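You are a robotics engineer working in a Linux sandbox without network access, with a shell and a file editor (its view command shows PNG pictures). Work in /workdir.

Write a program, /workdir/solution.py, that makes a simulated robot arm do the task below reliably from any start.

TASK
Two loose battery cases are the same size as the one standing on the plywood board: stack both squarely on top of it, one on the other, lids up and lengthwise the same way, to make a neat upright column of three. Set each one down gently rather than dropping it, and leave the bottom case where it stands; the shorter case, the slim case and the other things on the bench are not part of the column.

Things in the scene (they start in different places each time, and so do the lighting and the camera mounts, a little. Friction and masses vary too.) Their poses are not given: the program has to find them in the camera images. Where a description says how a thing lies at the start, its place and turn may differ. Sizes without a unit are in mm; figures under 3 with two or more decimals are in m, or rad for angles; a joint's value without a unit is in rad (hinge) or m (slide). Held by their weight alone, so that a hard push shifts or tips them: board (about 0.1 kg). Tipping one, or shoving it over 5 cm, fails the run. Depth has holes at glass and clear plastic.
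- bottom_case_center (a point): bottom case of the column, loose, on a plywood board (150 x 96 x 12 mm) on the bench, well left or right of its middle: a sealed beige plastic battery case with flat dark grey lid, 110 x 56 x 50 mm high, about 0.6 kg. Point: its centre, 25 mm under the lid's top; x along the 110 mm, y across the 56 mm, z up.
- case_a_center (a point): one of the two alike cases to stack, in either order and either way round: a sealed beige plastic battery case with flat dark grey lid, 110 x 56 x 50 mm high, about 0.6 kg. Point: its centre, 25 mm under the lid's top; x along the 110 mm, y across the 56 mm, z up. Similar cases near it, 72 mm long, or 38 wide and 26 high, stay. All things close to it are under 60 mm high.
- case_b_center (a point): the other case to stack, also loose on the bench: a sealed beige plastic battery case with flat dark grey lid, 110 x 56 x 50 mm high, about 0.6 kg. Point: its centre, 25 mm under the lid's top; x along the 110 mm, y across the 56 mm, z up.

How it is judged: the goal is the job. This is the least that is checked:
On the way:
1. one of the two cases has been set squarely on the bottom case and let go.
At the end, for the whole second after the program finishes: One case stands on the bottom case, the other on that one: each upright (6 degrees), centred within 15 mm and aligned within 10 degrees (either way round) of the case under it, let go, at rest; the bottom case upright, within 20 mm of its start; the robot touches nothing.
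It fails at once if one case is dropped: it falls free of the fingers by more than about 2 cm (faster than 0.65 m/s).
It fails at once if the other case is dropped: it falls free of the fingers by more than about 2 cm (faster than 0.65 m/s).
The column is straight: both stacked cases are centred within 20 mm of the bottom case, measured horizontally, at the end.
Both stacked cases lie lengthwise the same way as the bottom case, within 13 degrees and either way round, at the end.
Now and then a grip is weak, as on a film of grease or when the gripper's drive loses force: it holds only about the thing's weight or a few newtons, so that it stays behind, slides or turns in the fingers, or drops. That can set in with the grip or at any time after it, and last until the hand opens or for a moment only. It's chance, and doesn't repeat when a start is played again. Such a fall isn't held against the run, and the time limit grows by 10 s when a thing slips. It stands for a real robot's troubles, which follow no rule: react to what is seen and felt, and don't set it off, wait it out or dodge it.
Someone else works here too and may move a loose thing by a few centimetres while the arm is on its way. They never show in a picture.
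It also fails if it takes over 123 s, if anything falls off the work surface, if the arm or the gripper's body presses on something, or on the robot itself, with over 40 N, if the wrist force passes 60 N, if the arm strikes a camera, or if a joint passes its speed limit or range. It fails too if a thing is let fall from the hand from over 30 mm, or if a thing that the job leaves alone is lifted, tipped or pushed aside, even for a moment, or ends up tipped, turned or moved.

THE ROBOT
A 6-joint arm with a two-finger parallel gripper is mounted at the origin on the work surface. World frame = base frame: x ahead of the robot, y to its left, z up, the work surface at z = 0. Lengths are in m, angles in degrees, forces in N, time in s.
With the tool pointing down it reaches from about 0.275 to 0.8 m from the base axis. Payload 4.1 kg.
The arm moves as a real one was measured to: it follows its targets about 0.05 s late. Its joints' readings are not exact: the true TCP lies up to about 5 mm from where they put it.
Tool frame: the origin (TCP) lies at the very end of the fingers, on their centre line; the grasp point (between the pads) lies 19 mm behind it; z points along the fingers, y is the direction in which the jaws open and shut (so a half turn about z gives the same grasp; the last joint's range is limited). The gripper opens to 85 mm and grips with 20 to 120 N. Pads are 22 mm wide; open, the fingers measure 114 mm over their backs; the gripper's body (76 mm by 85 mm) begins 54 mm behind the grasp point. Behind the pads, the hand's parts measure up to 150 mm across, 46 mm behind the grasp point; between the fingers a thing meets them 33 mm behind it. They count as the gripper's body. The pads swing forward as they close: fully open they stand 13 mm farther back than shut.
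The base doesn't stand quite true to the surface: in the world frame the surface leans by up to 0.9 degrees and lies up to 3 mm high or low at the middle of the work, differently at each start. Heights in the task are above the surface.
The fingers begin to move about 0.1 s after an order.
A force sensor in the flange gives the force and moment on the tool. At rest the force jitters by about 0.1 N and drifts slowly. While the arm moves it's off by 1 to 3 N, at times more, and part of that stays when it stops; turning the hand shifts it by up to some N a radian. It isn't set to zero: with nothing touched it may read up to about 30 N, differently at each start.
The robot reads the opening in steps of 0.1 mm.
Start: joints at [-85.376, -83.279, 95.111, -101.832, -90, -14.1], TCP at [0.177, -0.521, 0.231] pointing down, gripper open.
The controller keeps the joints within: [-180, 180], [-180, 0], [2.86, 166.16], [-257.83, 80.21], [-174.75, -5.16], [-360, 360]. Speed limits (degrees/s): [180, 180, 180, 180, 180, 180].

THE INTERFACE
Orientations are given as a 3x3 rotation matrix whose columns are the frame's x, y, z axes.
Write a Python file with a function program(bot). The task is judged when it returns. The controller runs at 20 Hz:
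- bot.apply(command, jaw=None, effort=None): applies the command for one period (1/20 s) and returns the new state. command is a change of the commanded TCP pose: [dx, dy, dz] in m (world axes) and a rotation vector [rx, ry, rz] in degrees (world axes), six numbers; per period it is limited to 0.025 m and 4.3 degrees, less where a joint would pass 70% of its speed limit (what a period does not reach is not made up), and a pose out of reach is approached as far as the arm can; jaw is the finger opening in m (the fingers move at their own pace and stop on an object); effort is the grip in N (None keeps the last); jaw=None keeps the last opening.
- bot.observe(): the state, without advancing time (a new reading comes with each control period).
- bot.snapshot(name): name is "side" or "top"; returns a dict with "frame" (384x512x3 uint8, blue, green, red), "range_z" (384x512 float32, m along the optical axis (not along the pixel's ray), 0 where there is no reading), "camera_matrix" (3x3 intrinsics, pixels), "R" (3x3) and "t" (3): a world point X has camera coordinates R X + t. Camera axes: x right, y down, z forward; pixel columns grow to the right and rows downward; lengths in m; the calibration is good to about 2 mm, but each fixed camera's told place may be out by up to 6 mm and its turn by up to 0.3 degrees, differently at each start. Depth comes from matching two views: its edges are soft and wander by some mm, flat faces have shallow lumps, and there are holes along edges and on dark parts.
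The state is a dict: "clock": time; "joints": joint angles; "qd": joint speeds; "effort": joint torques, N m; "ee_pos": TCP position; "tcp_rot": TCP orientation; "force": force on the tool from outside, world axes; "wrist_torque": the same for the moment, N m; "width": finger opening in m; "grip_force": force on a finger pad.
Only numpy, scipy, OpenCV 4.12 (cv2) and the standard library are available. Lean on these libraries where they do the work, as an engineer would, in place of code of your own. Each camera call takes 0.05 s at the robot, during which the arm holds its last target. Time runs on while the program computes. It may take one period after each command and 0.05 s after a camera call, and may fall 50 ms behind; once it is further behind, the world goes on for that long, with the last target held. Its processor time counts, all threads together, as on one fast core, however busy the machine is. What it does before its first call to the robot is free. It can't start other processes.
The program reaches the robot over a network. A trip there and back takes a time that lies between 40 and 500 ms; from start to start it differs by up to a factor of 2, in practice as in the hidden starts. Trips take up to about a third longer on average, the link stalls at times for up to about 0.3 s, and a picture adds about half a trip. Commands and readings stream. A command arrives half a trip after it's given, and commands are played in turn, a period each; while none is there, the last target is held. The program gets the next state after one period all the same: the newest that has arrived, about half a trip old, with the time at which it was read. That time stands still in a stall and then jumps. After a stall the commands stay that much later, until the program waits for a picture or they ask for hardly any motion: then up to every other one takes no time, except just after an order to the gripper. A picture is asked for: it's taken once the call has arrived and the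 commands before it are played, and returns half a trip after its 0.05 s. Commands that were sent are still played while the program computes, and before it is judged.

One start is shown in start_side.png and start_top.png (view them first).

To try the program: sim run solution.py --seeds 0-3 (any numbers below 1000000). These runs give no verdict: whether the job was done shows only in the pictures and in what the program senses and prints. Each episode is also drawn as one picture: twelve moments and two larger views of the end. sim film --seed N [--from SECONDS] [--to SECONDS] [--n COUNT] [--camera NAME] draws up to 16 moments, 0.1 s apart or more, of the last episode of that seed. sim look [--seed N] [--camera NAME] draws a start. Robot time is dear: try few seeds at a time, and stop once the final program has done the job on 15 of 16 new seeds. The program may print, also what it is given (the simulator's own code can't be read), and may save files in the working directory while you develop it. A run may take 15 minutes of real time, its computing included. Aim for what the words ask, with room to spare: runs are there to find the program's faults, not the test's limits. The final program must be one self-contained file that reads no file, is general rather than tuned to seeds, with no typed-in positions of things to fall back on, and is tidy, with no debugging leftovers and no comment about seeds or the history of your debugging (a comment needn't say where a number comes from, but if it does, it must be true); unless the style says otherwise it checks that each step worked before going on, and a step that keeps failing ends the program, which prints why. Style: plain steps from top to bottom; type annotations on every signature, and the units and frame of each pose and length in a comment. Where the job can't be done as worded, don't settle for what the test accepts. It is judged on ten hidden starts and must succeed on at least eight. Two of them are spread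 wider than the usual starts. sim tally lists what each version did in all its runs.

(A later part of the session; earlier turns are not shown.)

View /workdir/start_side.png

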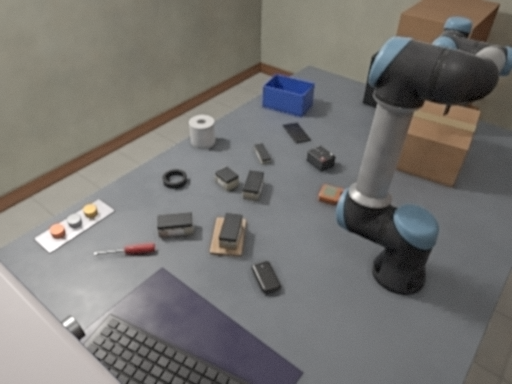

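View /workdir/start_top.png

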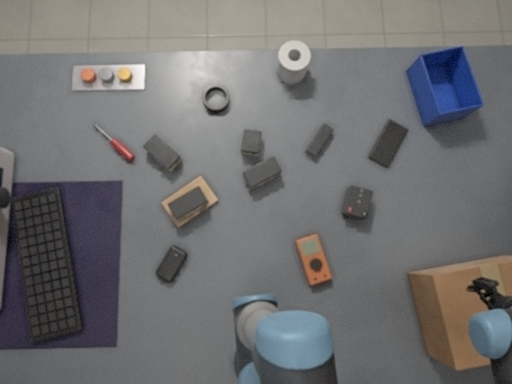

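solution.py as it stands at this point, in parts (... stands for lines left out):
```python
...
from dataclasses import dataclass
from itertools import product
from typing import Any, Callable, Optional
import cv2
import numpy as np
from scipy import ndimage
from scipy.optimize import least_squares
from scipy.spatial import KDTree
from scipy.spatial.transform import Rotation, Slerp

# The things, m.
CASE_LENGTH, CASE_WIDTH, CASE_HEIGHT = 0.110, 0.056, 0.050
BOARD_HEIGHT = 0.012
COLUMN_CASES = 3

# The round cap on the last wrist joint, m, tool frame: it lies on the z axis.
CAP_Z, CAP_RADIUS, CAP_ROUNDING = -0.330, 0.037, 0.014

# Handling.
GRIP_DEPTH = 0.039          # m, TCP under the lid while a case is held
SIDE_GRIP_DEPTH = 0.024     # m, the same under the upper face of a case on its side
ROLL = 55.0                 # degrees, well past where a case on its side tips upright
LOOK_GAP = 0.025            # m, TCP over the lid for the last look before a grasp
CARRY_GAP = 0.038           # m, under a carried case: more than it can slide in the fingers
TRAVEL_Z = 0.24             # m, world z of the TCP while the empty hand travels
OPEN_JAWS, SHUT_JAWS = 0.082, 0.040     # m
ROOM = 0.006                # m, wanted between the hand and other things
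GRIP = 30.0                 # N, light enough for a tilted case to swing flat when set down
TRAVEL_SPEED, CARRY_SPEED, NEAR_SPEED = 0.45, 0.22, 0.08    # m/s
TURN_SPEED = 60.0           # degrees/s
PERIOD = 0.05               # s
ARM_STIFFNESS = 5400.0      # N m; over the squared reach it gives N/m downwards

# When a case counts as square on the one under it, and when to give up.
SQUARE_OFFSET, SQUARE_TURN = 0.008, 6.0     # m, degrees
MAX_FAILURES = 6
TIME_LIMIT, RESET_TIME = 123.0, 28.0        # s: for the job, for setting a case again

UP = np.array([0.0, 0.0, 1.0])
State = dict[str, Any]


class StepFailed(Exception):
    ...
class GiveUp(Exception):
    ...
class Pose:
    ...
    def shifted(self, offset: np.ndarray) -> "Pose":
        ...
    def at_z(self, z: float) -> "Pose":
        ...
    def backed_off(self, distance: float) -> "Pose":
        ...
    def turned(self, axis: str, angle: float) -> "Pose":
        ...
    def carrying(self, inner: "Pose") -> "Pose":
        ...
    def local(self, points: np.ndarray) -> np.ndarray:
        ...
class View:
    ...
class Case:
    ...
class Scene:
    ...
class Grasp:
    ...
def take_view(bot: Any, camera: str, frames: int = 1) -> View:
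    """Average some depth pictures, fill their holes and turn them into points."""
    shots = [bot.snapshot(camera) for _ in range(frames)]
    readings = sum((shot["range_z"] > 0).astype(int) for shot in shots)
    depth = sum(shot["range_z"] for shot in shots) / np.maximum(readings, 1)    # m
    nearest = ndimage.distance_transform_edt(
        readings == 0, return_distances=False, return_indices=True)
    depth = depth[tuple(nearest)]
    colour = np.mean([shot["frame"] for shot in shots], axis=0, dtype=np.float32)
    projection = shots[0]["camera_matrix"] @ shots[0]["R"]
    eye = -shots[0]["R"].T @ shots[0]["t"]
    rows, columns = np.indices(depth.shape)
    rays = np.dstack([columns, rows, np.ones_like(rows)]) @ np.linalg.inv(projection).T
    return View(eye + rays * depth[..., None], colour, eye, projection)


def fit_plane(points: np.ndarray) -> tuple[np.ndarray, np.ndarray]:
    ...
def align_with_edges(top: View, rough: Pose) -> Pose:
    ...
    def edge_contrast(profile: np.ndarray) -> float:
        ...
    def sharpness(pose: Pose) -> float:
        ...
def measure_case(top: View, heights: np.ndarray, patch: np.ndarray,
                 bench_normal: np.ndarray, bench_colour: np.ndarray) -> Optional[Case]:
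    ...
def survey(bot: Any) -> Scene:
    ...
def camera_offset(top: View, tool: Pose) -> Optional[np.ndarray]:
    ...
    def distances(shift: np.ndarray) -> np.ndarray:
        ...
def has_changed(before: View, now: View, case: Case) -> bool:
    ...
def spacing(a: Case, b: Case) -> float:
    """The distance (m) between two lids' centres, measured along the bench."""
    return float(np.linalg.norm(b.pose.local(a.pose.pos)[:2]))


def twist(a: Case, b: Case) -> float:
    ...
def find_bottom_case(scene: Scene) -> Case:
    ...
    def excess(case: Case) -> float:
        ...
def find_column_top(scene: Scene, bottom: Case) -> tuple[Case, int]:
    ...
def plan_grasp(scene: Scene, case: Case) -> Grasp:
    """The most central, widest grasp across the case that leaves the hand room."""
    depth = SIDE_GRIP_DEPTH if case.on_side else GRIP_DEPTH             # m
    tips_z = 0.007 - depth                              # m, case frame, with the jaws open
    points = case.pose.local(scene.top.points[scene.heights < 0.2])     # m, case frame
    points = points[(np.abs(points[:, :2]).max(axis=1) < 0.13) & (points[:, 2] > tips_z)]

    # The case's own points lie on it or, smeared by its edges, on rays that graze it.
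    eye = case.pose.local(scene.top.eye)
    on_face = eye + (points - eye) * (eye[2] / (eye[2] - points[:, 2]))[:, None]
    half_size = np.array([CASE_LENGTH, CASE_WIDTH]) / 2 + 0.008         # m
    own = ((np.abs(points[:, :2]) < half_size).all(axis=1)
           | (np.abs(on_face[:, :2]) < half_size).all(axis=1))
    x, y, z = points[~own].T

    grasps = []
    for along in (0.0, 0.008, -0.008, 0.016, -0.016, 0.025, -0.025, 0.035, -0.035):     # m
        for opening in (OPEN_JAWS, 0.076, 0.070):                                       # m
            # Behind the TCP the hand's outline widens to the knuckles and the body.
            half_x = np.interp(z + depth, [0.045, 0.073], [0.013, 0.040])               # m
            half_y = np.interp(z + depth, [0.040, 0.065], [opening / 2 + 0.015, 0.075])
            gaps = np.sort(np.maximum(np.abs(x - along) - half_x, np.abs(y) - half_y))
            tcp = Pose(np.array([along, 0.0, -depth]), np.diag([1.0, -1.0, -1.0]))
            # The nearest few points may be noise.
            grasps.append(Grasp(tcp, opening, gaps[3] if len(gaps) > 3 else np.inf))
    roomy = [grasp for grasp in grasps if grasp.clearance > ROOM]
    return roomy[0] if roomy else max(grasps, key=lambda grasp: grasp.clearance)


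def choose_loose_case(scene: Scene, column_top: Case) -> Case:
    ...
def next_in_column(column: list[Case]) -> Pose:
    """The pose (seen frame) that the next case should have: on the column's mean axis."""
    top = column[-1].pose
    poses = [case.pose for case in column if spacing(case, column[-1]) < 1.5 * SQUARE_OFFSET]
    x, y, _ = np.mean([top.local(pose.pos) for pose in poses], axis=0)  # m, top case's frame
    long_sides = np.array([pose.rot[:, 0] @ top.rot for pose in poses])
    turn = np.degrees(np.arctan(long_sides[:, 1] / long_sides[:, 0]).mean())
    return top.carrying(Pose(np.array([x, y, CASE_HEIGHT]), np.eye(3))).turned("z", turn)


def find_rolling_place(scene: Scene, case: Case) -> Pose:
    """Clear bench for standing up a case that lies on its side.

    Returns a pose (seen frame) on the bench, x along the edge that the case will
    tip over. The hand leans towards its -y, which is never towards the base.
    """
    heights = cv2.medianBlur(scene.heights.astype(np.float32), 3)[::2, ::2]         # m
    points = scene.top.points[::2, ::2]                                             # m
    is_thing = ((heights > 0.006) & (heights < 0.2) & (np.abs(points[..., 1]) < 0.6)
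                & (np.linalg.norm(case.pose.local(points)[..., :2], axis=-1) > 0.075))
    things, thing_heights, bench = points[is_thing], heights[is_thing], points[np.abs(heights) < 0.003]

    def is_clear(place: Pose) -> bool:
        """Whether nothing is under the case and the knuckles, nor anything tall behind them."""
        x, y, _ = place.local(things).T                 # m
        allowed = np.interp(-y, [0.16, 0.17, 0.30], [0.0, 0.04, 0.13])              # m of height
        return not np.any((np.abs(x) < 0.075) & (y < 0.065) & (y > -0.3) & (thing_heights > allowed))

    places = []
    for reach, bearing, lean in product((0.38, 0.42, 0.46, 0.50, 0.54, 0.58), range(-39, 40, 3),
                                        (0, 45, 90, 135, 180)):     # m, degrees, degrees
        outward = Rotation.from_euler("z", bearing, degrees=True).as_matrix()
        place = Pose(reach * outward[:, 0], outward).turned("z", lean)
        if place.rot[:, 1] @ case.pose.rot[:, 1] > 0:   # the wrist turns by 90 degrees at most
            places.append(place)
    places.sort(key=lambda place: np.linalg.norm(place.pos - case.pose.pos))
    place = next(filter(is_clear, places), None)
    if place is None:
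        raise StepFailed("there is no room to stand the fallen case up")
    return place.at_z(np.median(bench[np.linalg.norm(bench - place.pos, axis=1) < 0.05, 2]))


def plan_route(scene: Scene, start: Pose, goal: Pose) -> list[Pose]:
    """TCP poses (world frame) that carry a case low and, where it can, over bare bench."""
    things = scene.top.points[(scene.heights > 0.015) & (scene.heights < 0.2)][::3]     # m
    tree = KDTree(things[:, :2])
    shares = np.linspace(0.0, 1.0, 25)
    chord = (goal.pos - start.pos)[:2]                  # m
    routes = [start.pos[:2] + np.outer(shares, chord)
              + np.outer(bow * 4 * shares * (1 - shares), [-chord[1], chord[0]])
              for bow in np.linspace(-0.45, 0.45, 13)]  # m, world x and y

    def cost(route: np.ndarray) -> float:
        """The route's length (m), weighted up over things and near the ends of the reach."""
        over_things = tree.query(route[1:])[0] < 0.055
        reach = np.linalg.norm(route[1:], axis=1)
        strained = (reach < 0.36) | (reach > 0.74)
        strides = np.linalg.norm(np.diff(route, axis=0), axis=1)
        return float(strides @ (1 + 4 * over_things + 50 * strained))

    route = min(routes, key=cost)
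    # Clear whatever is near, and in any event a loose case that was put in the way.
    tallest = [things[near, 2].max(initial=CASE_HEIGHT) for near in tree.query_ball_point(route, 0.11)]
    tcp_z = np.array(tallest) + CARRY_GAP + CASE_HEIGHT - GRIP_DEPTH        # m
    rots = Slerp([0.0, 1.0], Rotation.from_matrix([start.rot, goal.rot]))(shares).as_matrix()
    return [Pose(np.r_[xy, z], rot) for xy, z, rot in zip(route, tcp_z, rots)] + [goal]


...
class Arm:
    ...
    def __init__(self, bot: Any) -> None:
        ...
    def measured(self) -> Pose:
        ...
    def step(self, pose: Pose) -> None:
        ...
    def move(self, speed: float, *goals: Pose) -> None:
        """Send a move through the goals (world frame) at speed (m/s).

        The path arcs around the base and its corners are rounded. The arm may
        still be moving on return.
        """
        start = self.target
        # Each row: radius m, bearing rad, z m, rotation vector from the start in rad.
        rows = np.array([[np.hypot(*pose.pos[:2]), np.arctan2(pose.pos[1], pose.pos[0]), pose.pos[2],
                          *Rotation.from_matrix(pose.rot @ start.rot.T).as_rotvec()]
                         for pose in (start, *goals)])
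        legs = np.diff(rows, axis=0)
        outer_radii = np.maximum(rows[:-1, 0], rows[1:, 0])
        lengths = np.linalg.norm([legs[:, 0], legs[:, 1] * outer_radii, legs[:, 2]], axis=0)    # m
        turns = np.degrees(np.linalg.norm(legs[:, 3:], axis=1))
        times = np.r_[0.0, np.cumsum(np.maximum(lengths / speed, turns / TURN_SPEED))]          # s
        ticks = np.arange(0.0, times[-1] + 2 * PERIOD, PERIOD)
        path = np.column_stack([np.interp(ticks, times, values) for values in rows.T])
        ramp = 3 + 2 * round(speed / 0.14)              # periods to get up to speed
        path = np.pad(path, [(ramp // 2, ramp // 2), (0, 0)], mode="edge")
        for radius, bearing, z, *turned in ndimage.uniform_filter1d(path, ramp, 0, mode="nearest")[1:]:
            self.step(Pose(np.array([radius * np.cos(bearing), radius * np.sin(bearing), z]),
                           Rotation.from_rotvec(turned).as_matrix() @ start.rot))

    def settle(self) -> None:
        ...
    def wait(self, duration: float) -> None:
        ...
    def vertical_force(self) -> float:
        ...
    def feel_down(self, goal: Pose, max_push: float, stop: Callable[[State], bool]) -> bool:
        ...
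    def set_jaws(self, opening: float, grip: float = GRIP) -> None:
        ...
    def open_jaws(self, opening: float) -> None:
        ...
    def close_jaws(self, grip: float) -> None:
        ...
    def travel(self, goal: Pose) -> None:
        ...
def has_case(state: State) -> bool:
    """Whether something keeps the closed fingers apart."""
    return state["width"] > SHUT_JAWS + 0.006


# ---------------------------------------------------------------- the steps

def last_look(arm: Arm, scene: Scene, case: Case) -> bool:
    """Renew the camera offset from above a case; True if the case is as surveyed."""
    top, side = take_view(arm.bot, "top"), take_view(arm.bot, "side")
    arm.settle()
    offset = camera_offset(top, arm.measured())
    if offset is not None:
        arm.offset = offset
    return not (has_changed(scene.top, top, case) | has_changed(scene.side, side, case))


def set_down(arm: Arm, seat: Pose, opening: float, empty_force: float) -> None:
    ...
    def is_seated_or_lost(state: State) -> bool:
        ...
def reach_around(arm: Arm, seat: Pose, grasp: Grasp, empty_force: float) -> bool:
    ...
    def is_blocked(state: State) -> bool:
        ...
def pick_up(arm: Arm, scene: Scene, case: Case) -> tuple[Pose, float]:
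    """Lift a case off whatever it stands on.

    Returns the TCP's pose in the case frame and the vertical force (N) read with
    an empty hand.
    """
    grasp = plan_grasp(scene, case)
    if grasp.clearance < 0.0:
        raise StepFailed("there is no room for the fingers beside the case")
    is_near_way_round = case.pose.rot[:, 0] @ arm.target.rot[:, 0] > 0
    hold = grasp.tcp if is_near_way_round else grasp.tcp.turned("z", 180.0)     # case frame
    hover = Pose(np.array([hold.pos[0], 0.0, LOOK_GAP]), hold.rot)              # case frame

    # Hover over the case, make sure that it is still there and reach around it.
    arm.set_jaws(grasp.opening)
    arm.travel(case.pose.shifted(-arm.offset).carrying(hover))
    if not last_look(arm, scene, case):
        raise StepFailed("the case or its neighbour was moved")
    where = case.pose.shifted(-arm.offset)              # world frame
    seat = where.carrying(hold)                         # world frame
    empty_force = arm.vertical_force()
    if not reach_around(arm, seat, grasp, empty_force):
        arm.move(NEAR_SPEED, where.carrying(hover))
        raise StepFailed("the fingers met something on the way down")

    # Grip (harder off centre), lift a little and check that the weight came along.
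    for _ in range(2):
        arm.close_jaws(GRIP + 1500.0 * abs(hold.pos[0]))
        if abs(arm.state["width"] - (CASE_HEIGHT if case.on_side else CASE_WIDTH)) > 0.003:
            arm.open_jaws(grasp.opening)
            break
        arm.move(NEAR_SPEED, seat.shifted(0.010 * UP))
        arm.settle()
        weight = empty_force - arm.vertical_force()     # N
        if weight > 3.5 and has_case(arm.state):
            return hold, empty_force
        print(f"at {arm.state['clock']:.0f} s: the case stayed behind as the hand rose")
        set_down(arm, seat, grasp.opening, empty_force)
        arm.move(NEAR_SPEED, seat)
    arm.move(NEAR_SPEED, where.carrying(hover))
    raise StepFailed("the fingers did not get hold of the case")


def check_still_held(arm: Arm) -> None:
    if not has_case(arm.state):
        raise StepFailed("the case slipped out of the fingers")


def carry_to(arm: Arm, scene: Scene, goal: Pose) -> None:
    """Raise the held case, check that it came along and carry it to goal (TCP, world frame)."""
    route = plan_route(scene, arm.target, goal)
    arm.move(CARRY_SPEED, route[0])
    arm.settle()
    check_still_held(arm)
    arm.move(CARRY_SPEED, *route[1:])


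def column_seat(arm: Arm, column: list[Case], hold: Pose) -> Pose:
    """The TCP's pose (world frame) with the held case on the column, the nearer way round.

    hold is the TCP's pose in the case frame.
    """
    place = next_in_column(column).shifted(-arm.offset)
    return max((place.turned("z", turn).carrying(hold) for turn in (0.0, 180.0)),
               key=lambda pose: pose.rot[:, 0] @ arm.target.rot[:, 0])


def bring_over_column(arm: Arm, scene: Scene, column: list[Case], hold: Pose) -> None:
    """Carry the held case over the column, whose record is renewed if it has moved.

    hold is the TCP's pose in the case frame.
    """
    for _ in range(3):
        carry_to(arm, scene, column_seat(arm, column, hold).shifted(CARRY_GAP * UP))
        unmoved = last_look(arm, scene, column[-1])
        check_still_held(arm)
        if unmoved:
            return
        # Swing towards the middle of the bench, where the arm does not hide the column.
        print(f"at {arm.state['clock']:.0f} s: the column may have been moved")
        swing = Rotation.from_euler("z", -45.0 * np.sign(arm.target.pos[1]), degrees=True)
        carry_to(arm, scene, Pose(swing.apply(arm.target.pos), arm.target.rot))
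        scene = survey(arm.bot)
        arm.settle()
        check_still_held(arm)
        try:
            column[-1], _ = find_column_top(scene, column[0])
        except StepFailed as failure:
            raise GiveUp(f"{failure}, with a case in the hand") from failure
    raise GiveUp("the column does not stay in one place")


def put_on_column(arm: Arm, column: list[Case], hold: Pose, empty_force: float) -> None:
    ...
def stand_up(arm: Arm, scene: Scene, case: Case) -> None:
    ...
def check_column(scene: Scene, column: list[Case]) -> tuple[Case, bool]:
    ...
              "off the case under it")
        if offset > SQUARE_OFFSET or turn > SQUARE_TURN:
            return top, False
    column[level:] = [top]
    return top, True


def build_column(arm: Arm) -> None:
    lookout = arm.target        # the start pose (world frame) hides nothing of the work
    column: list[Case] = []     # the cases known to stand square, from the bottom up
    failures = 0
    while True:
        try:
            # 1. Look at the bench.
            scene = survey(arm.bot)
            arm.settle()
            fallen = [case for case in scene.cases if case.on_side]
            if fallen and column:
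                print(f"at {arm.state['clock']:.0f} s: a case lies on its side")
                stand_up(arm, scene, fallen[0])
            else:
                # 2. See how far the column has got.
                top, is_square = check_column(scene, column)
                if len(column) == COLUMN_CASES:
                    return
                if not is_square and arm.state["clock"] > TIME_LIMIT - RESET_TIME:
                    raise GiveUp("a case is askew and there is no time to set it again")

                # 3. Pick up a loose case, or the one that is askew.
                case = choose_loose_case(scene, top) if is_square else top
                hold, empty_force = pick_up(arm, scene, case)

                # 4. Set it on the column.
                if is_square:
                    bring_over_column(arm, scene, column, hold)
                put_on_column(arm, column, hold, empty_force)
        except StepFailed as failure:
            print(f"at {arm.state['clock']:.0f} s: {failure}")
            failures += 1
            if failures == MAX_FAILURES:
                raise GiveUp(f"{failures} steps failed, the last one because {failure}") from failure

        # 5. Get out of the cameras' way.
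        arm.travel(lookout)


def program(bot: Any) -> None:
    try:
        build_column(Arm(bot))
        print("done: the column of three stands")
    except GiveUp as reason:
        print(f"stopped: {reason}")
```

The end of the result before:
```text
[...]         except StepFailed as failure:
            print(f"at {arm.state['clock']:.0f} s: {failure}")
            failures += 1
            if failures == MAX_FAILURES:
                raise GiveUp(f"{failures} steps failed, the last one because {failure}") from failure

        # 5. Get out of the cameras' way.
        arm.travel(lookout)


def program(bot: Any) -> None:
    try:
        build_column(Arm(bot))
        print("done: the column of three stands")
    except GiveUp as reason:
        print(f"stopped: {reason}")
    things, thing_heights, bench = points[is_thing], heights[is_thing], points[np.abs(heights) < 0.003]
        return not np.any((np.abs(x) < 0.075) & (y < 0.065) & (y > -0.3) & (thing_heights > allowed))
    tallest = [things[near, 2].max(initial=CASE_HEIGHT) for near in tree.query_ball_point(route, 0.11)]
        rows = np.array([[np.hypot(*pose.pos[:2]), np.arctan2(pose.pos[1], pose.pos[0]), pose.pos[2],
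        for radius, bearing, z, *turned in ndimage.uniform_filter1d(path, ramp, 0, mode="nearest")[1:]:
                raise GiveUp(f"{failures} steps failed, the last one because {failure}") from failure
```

```bash
cd /workdir; (cat solution.py; cat <<'E'
_vf=Arm.vertical_force
def vf(self):
    f=_vf(self); print("fz",round(f,2),"z",round(self.state["ee_pos"][2],4),self.state["width"],round(self.state["grip_force"],1),self.state["clock"]); return f
Arm.vertical_force=vf
def bring_over_column(arm,*a):
    arm.move(.1,arm.target.shifted(.05*UP)); arm.settle(); arm.vertical_force(); raise GiveUp("probe")
E
) > t_w.py; sim run t_w.py --seeds 14
```

```text
seed 14: ran (14.44 s, 0.09 s of it while the program computed)
  peaks (forces smoothed over 0.04 s; joint_speed as a share of its limit): {'wrist_N': 5.97, 'joint_speed': 0.4}
  printed:
    fz -4.52 z 0.0734 0.08195000000000001 0.0 6.1667
    fz -9.65 z 0.0213 0.05566 35.6 11.3583
    fz -9.1 z 0.0713 0.05566 35.6 12.7667
    stopped: probe
seed 14 drawn, picture: /workdir/pics/film_39_14.png
1 run
```

```bash
cd /workdir; python3 - <<'E'
s=open("solution.py").read()
def between(a,b,new):
    global s
    i=s.index(a); j=s.index(b,i); s=s[:i]+new+s[j:]
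def rep(a,b):
    global s
    assert s.count(a)==1,a
    s=s.replace(a,b)
rep("weight > 3.5","weight > 3.0")
rep("MAX_FAILURES = 6","MAX_ROUNDS = 9              # three are enough when nothing goes wrong")
rep("    things, thing_heights, bench = points[is_thing], heights[is_thing], points[np.abs(heights) < 0.003]\n",
"    things, thing_heights = points[is_thing], heights[is_thing]\n    bench = points[np.abs(heights) < 0.003]\n")
rep("        return not np.any((np.abs(x) < 0.075) & (y < 0.065) & (y > -0.3) & (thing_heights > allowed))\n",
"        under_hand = (np.abs(x) < 0.075) & (y < 0.065) & (y > -0.3)\n        return not np.any(under_hand & (thing_heights > allowed))\n")
rep("    tallest = [things[near, 2].max(initial=CASE_HEIGHT) for near in tree.query_ball_point(route, 0.11)]\n",
"    tallest = [things[near, 2].max(initial=CASE_HEIGHT)\n               for near in tree.query_ball_point(route, 0.11)]              # m\n")
rep("""np.arctan2(pose.pos[1], pose.pos[0]), pose.pos[2],
                          *Rotation""","""np.arctan2(pose.pos[1], pose.pos[0]),
                          pose.pos[2], *Rotation""")
rep("""        for radius, bearing, z, *turned in ndimage.uniform_filter1d(path, ramp, 0, mode="nearest")[1:]:""",
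"""        path = ndimage.uniform_filter1d(path, ramp, axis=0, mode="nearest")
        for radius, bearing, z, *turned in path[1:]:""")
rep("def check_still_held(arm: Arm) -> None:\n",'def check_still_held(arm: Arm) -> None:\n    """Fail the round if the fingers have closed on nothing."""\n')
rep("two lids' centres","two cases' centres")
rep("# The round cap on the last wrist joint, m, tool frame: it lies on the z axis.","# The round cap on the last wrist joint, m, tool frame, as fitted to the top camera's depth.")
rep("    x, y, z = points[~own].T\n","    x, y, z = points[~own].T                            # m, case frame\n")
rep("        x, y, _ = place.local(things).T                 # m\n","        x, y, _ = place.local(things).T                 # m, in the place's own frame\n")
rep("    top = column[-1].pose\n","    top = column[-1].pose                               # seen frame\n")
rep("    place = next_in_column(column).shifted(-arm.offset)\n","    place = next_in_column(column).shifted(-arm.offset)     # world frame\n")
rep("    route = plan_route(scene, arm.target, goal)\n","    route = plan_route(scene, arm.target, goal)         # world frame\n")
rep("    eye = case.pose.local(scene.top.eye)\n","    eye = case.pose.local(scene.top.eye)                # m, case frame\n")
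rep("""    eye = -shots[0]["R"].T @ shots[0]["t"]\n""","""    eye = -shots[0]["R"].T @ shots[0]["t"]              # m, seen frame\n""")
between("def build_column(","def program(",'''def build_column(arm: Arm) -> None:
    """Go round until the cameras show the whole column standing square."""
    lookout = arm.target        # the start pose (world frame) hides nothing of the work
    column: list[Case] = []     # the cases known to stand square, from the bottom up
    setback = "none"
    for _ in range(MAX_ROUNDS):
        try:
            # 1. Look at the bench, and first stand up a case that has fallen over.
            scene = survey(arm.bot)
            arm.settle()
            fallen = [case for case in scene.cases if case.on_side]
            if fallen and column:
                setback = report(arm, "a case lies on its side")
                stand_up(arm, scene, fallen[0])
            else:
                # 2. See how far the column has got.
                top, is_square = check_column(scene, column)
                if len(column) == COLUMN_CASES:
                    return
                if not is_square:
                    setback = report(arm, "the top case is askew")
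                    if arm.state["clock"] > TIME_LIMIT - RESET_TIME:
                        raise GiveUp("there is no time to set the top case again")

                # 3. Pick up a loose case, or the one that is askew.
                case = choose_loose_case(scene, top) if is_square else top
                hold, empty_force = pick_up(arm, scene, case)

                # 4. Set it on the column.
                if is_square:
                    bring_over_column(arm, scene, column, hold)
                put_on_column(arm, column, hold, empty_force)
        except StepFailed as failure:
            setback = report(arm, str(failure))

        # 5. Get out of the cameras' way.
        arm.travel(lookout)
    raise GiveUp(f"no finished column was seen in {MAX_ROUNDS} rounds; last setback: {setback}")


''')
rep('''print(f"at {arm.state['clock']:.0f} s: the case stayed behind as the hand rose")''','report(arm, "the case stayed behind as the hand rose")')
rep('''print(f"at {arm.state['clock']:.0f} s: the column may have been moved")''','report(arm, "the column may have been moved")')
rep("def last_look(",'''def report(arm: Arm, event: str) -> str:
    """Print an event with its time, and return it."""
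    print(f"at {arm.state['clock']:.0f} s: {event}")
    return event


def last_look(''')
open("solution.py","w").write(s)
E
awk 'length>100' solution.py; sim run solution.py --seeds 100-103; sim run solution.py --seeds 104-107
```

```text
seed 100: ran (52.88 s, 0.14 s of it while the program computed)
  peaks (forces smoothed over 0.04 s; joint_speed as a share of its limit): {'wrist_N': 19.65, 'joint_speed': 0.51}
  printed:
    case 2 is 3.7 mm and 0.5 degrees off the case under it
    case 3 is 6.6 mm and 0.2 degrees off the case under it
    done: the column of three stands
seed 101: ran (53.59 s, 0.15 s of it while the program computed)
  peaks (forces smoothed over 0.04 s; joint_speed as a share of its limit): {'wrist_N': 23.12, 'joint_speed': 0.28}
  printed:
    case 2 is 1.6 mm and 1.4 degrees off the case under it
    case 3 is 3.5 mm and 0.2 degrees off the case under it
    done: the column of three stands
seed 102: ran (79.17 s, 0.23 s of it while the program computed)
  peaks (forces smoothed over 0.04 s; joint_speed as a share of its limit): {'wrist_N': 25.44, 'joint_speed': 0.3}; upsets: ['case_a was moved 26 mm at 5.3 s']
  printed:
    at 7 s: the case or its neighbour was moved
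    case 2 is 2.2 mm and 1.9 degrees off the case under it
    case 3 is 1.6 mm and 2.6 degrees off the case under it
    done: the column of three stands
seed 103: ran (62.85 s, 0.23 s of it while the program computed)
  peaks (forces smoothed over 0.04 s; joint_speed as a share of its limit): {'wrist_N': 23.48, 'joint_speed': 0.32}; upsets: ['case_a was moved 18 mm at 3.6 s']
  printed:
    at 5 s: the case or its neighbour was moved
    case 2 is 3.9 mm and 0.3 degrees off the case under it
    case 3 is 4.4 mm and 0.9 degrees off the case under it
    done: the column of three stands
seed 100 drawn, picture: /workdir/pics/film_43_100.png
seed 101 drawn, picture: /workdir/pics/film_43_101.png
seed 102 drawn, picture: /workdir/pics/film_43_102.png
seed 103 drawn, picture: /workdir/pics/film_43_103.png
4 run
seed 104: ran (60.69 s, 0.15 s of it while the program computed)
  peaks (forces smoothed over 0.04 s; joint_speed as a share of its limit): {'wrist_N': 18.33, 'joint_speed': 0.54}
  printed:
    case 2 is 1.5 mm and 0.0 degrees off the case under it
    case 3 is 1.4 mm and 0.5 degrees off the case under it
    done: the column of three stands
seed 105: ran (69.93 s, 0.24 s of it while the program computed)
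  peaks (forces smoothed over 0.04 s; joint_speed as a share of its limit): {'wrist_N': 18.03, 'joint_speed': 0.42}; upsets: ['case_a was moved 29 mm at 3.7 s']
  printed:
    at 5 s: the case or its neighbour was moved
    case 2 is 2.3 mm and 0.4 degrees off the case under it
    case 3 is 2.0 mm and 0.3 degrees off the case under it
    done: the column of three stands
seed 106: ran (62.87 s, 0.14 s of it while the program computed)
  peaks (forces smoothed over 0.04 s; joint_speed as a share of its limit): {'wrist_N': 21.89, 'joint_speed': 0.46}
  printed:
    case 2 is 2.3 mm and 0.4 degrees off the case under it
    case 3 is 1.2 mm and 0.4 degrees off the case under it
    done: the column of three stands
seed 107: ran (64.78 s, 0.13 s of it while the program computed)
  peaks (forces smoothed over 0.04 s; joint_speed as a share of its limit): {'wrist_N': 21.7, 'joint_speed': 0.46}
  printed:
    case 2 is 2.2 mm and 1.0 degrees off the case under it
    case 3 is 4.1 mm and 0.4 degrees off the case under it
    done: the column of three stands
seed 104 drawn, picture: /workdir/pics/film_47_104.png
seed 105 drawn, picture: /workdir/pics/film_47_105.png
seed 106 drawn, picture: /workdir/pics/film_47_106.png
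seed 107 drawn, picture: /workdir/pics/film_47_107.png
4 run
```

```bash
cd /workdir; sim run solution.py --seeds 108-111 | grep -v drawn; sim run solution.py --seeds 112-115 | grep -v drawn; sim tally | tail -3
python3 - <<'E'
import cv2,numpy as np,glob
T=[]
for s in range(100,116):
    f=glob.glob(f"pics/film_*_{s}.png")[0]; im=cv2.imread(f)[675:]
    t=np.hstack([im[40:340,90:520],im[70:370,760:1080]]); cv2.putText(t,str(s),(5,25),0,.8,(0,255,255),2); T.append(t)
for k in (0,1): cv2.imwrite(f"pics/end{k}.png",cv2.resize(np.vstack([np.hstack(T[8*k+2*r:8*k+2*r+2]) for r in range(4)]),None,fx=1.3,fy=1.3,interpolation=cv2.INTER_CUBIC))
E
```

View /workdir/pics/end0.png

View /workdir/pics/end1.png

```text
seed 108: ran (61.68 s, 0.13 s of it while the program computed)
  peaks (forces smoothed over 0.04 s; joint_speed as a share of its limit): {'wrist_N': 21.12, 'joint_speed': 0.33}; upsets: ['case_a was moved 27 mm at 3.6 s']
  printed:
    case 2 is 0.5 mm and 0.5 degrees off the case under it
    case 3 is 1.2 mm and 0.4 degrees off the case under it
    done: the column of three stands
seed 109: ran (52.78 s, 0.08 s of it while the program computed)
  peaks (forces smoothed over 0.04 s; joint_speed as a share of its limit): {'wrist_N': 24.63, 'joint_speed': 0.5}
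  printed:
    case 2 is 2.0 mm and 0.2 degrees off the case under it
    case 3 is 1.1 mm and 0.2 degrees off the case under it
    done: the column of three stands
seed 110: ran (58.31 s, 0.15 s of it while the program computed)
  peaks (forces smoothed over 0.04 s; joint_speed as a share of its limit): {'wrist_N': 23.8, 'joint_speed': 0.42}
  printed:
    case 2 is 2.7 mm and 0.7 degrees off the case under it
    case 3 is 3.4 mm and 0.7 degrees off the case under it
    done: the column of three stands
seed 111: ran (59.42 s, 0.13 s of it while the program computed)
  peaks (forces smoothed over 0.04 s; joint_speed as a share of its limit): {'wrist_N': 30.71, 'joint_speed': 0.44}
  printed:
    case 2 is 5.3 mm and 0.6 degrees off the case under it
    case 3 is 2.1 mm and 1.2 degrees off the case under it
    done: the column of three stands
4 run
seed 112: ran (66.33 s, 0.16 s of it while the program computed)
  peaks (forces smoothed over 0.04 s; joint_speed as a share of its limit): {'wrist_N': 21.88, 'joint_speed': 0.51}
  printed:
    at 11 s: the case stayed behind as the hand rose
    case 2 is 1.6 mm and 0.6 degrees off the case under it
    case 3 is 1.1 mm and 0.5 degrees off the case under it
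    done: the column of three stands
seed 113: ran (55.89 s, 0.13 s of it while the program computed)
  peaks (forces smoothed over 0.04 s; joint_speed as a share of its limit): {'wrist_N': 22.13, 'joint_speed': 0.44}
  printed:
    case 2 is 0.8 mm and 0.5 degrees off the case under it
    case 3 is 3.9 mm and 0.2 degrees off the case under it
    done: the column of three stands
seed 114: ran (67.77 s, 0.21 s of it while the program computed)
  peaks (forces smoothed over 0.04 s; joint_speed as a share of its limit): {'wrist_N': 26.76, 'joint_speed': 0.57}
  printed:
    case 2 is 8.1 mm and 0.2 degrees off the case under it
    at 26 s: the top case is askew
    case 2 is 2.0 mm and 0.1 degrees off the case under it
    case 3 is 2.5 mm and 1.0 degrees off the case under it
    done: the column of three stands
seed 115: ran (50.35 s, 0.14 s of it while the program computed)
  peaks (forces smoothed over 0.04 s; joint_speed as a share of its limit): {'wrist_N': 23.65, 'joint_speed': 0.3}
  printed:
    case 2 is 4.0 mm and 0.1 degrees off the case under it
    case 3 is 1.4 mm and 0.7 degrees off the case under it
    done: the column of three stands
4 run
version 17, t_miss.py: 2 runs, on seeds 18-19; peak wrist force 24 N, highest fall 0 mm, largest shift of a thing to be left alone 0 mm
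version 18, t_w.py: 1 runs, on seeds 14; peak wrist force 6 N, highest fall 0 mm, largest shift of a thing to be left alone 0 mm
version 19, solution.py as it stands: 16 runs, on seeds 100-115; peak wrist force 31 N, highest fall 0 mm, largest shift of a thing to be left alone 0 mm
```

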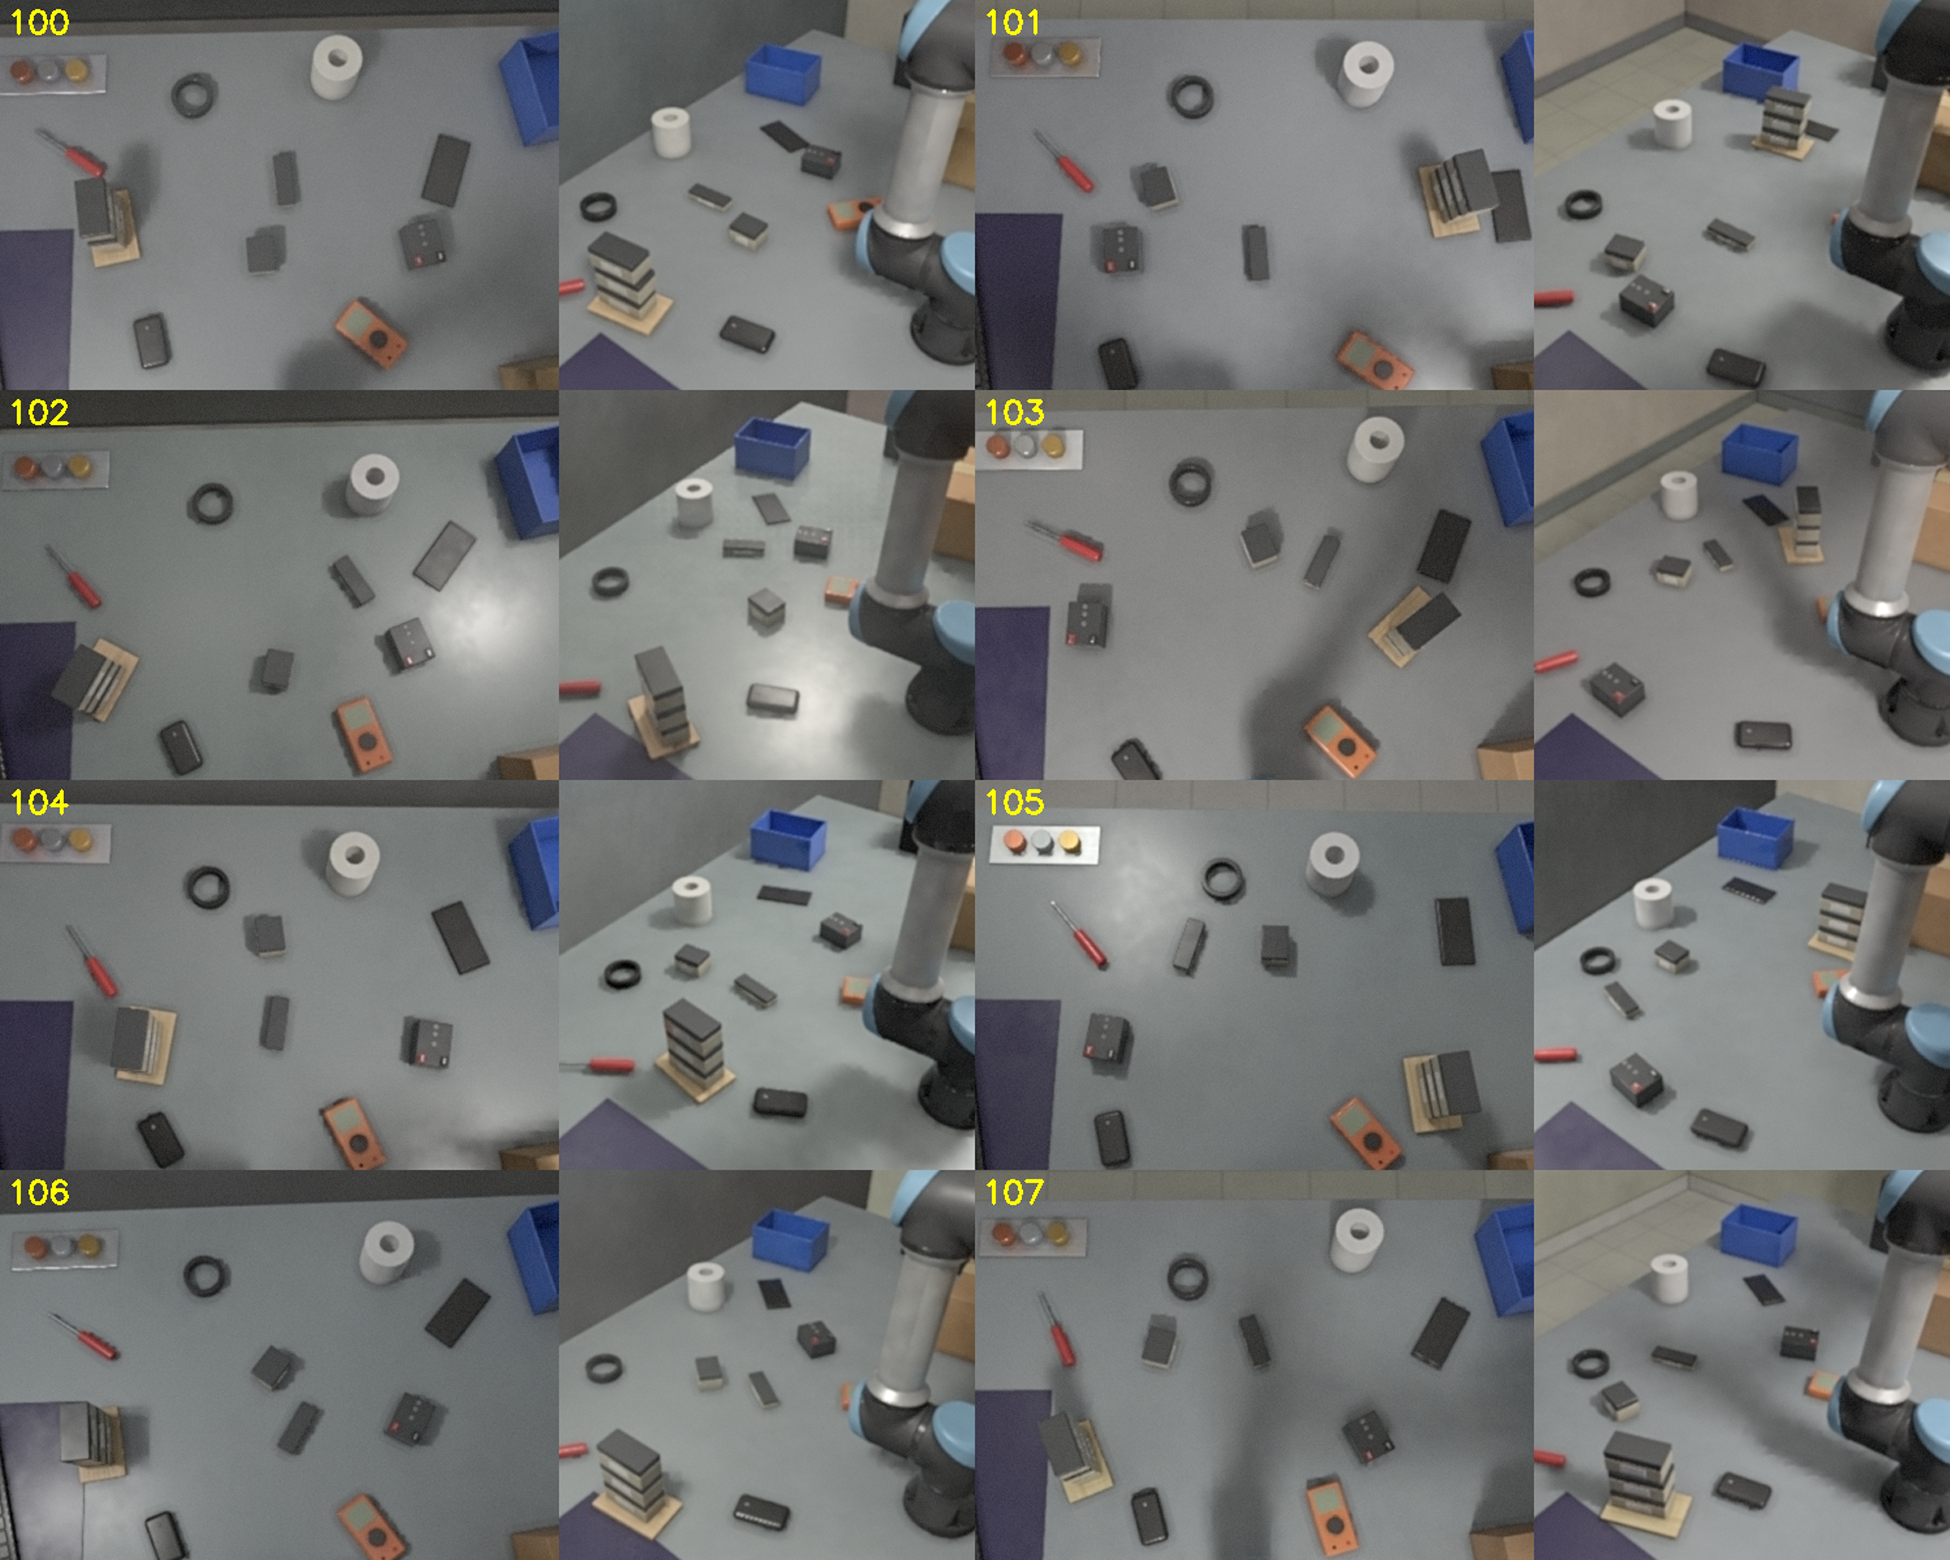

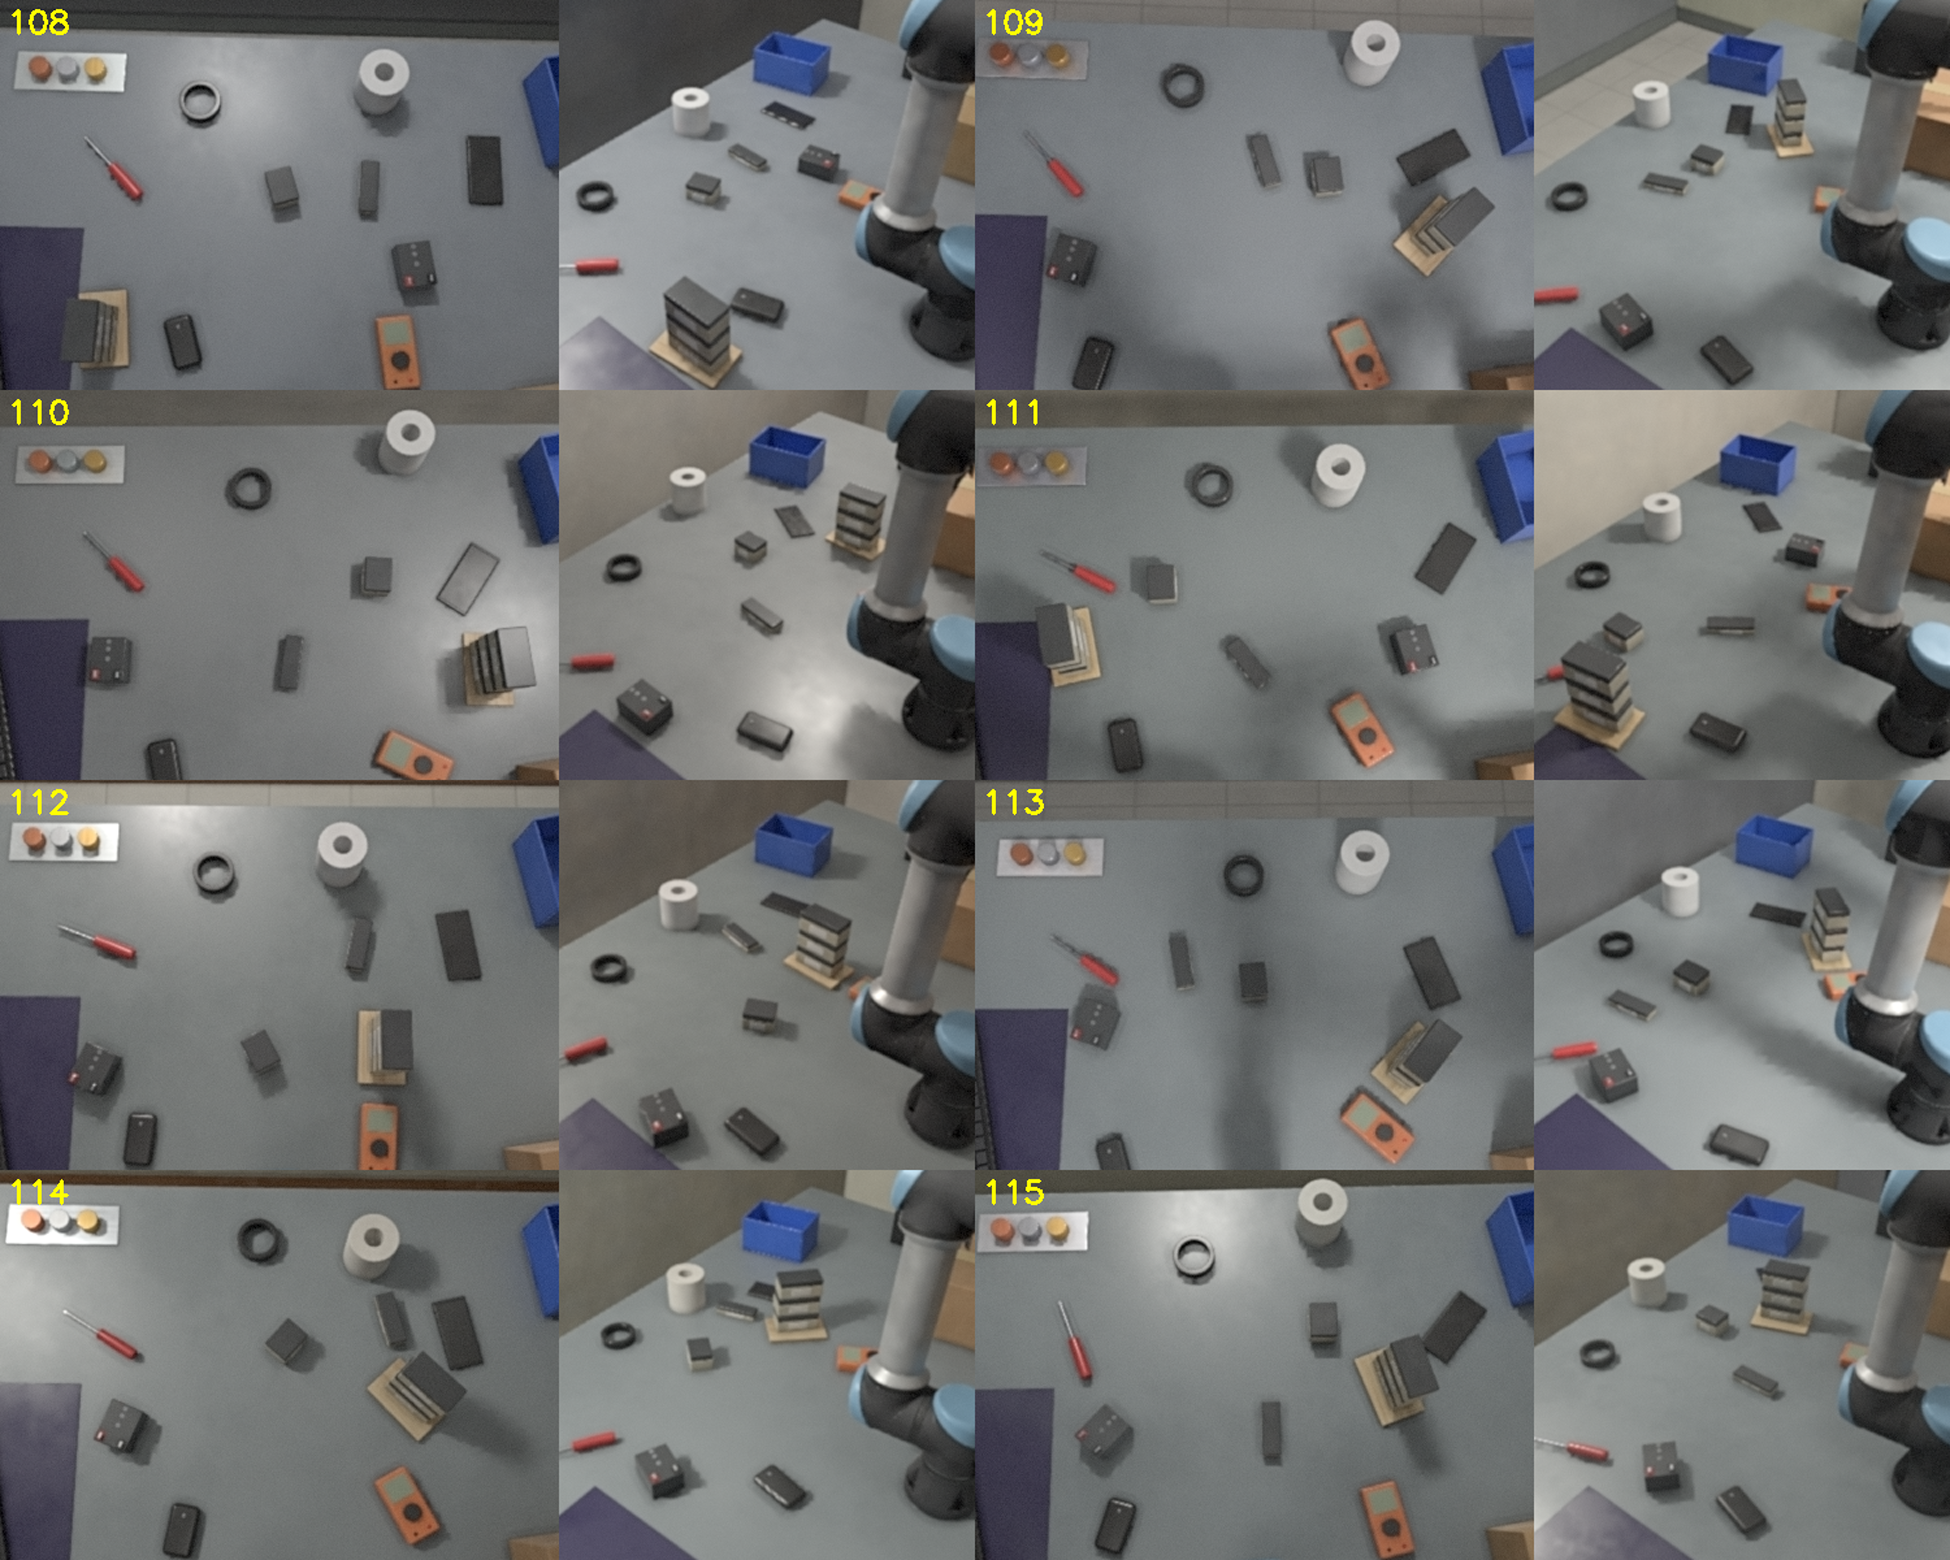

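```bash
cd /workdir; mkdir -p dev; mv an*.py cap*.py exp1.py lg.py mk.py t_*.py viz*.py data dev/; rm -rf __pycache__; grep -nE "DBG|seed|open\(|pickle" solution.py; wc -l solution.py; ls; sim tally
```

```text
790 solution.py
dev
pics
solution.py
start_side.png
start_top.png
versions 1-7: 18 runs
version 8, t_miss.py: 1 runs, on seeds 9; peak wrist force 22 N, highest fall 0 mm, largest shift of a thing to be left alone 0 mm
version 9, t_drop.py: 3 runs, on seeds 10-12; peak wrist force 22 N, highest fall 113 mm, largest shift of a thing to be left alone 29 mm
version 10, t_drop.py: 4 runs, on seeds 10-13; peak wrist force 23 N, highest fall 75 mm, largest shift of a thing to be left alone 21 mm
version 11, t_drop.py: 1 runs, on seeds 13; peak wrist force 7 N, highest fall 65 mm, largest shift of a thing to be left alone 0 mm
version 12, t_side.py: 1 runs, on seeds 14; peak wrist force 23 N, highest fall 12 mm, largest shift of a thing to be left alone 0 mm
version 13, t_drop.py: 1 runs, on seeds 13; peak wrist force 15 N, highest fall 56 mm, largest shift of a thing to be left alone 0 mm
version 14, t_side.py: 3 runs, on seeds 14-16; peak wrist force 22 N, highest fall 9 mm, largest shift of a thing to be left alone 0 mm
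version 15, t_side.py: 3 runs, on seeds 15-17; peak wrist force 23 N, highest fall 3 mm, largest shift of a thing to be left alone 0 mm
version 16, t_miss.py: 1 runs, on seeds 18; peak wrist force 24 N, highest fall 0 mm, largest shift of a thing to be left alone 0 mm
version 17, t_miss.py: 2 runs, on seeds 18-19; peak wrist force 24 N, highest fall 0 mm, largest shift of a thing to be left alone 0 mm
version 18, t_w.py: 1 runs, on seeds 14; peak wrist force 6 N, highest fall 0 mm, largest shift of a thing to be left alone 0 mm
version 19, solution.py as it stands: 16 runs, on seeds 100-115; peak wrist force 31 N, highest fall 0 mm, largest shift of a thing to be left alone 0 mm
```

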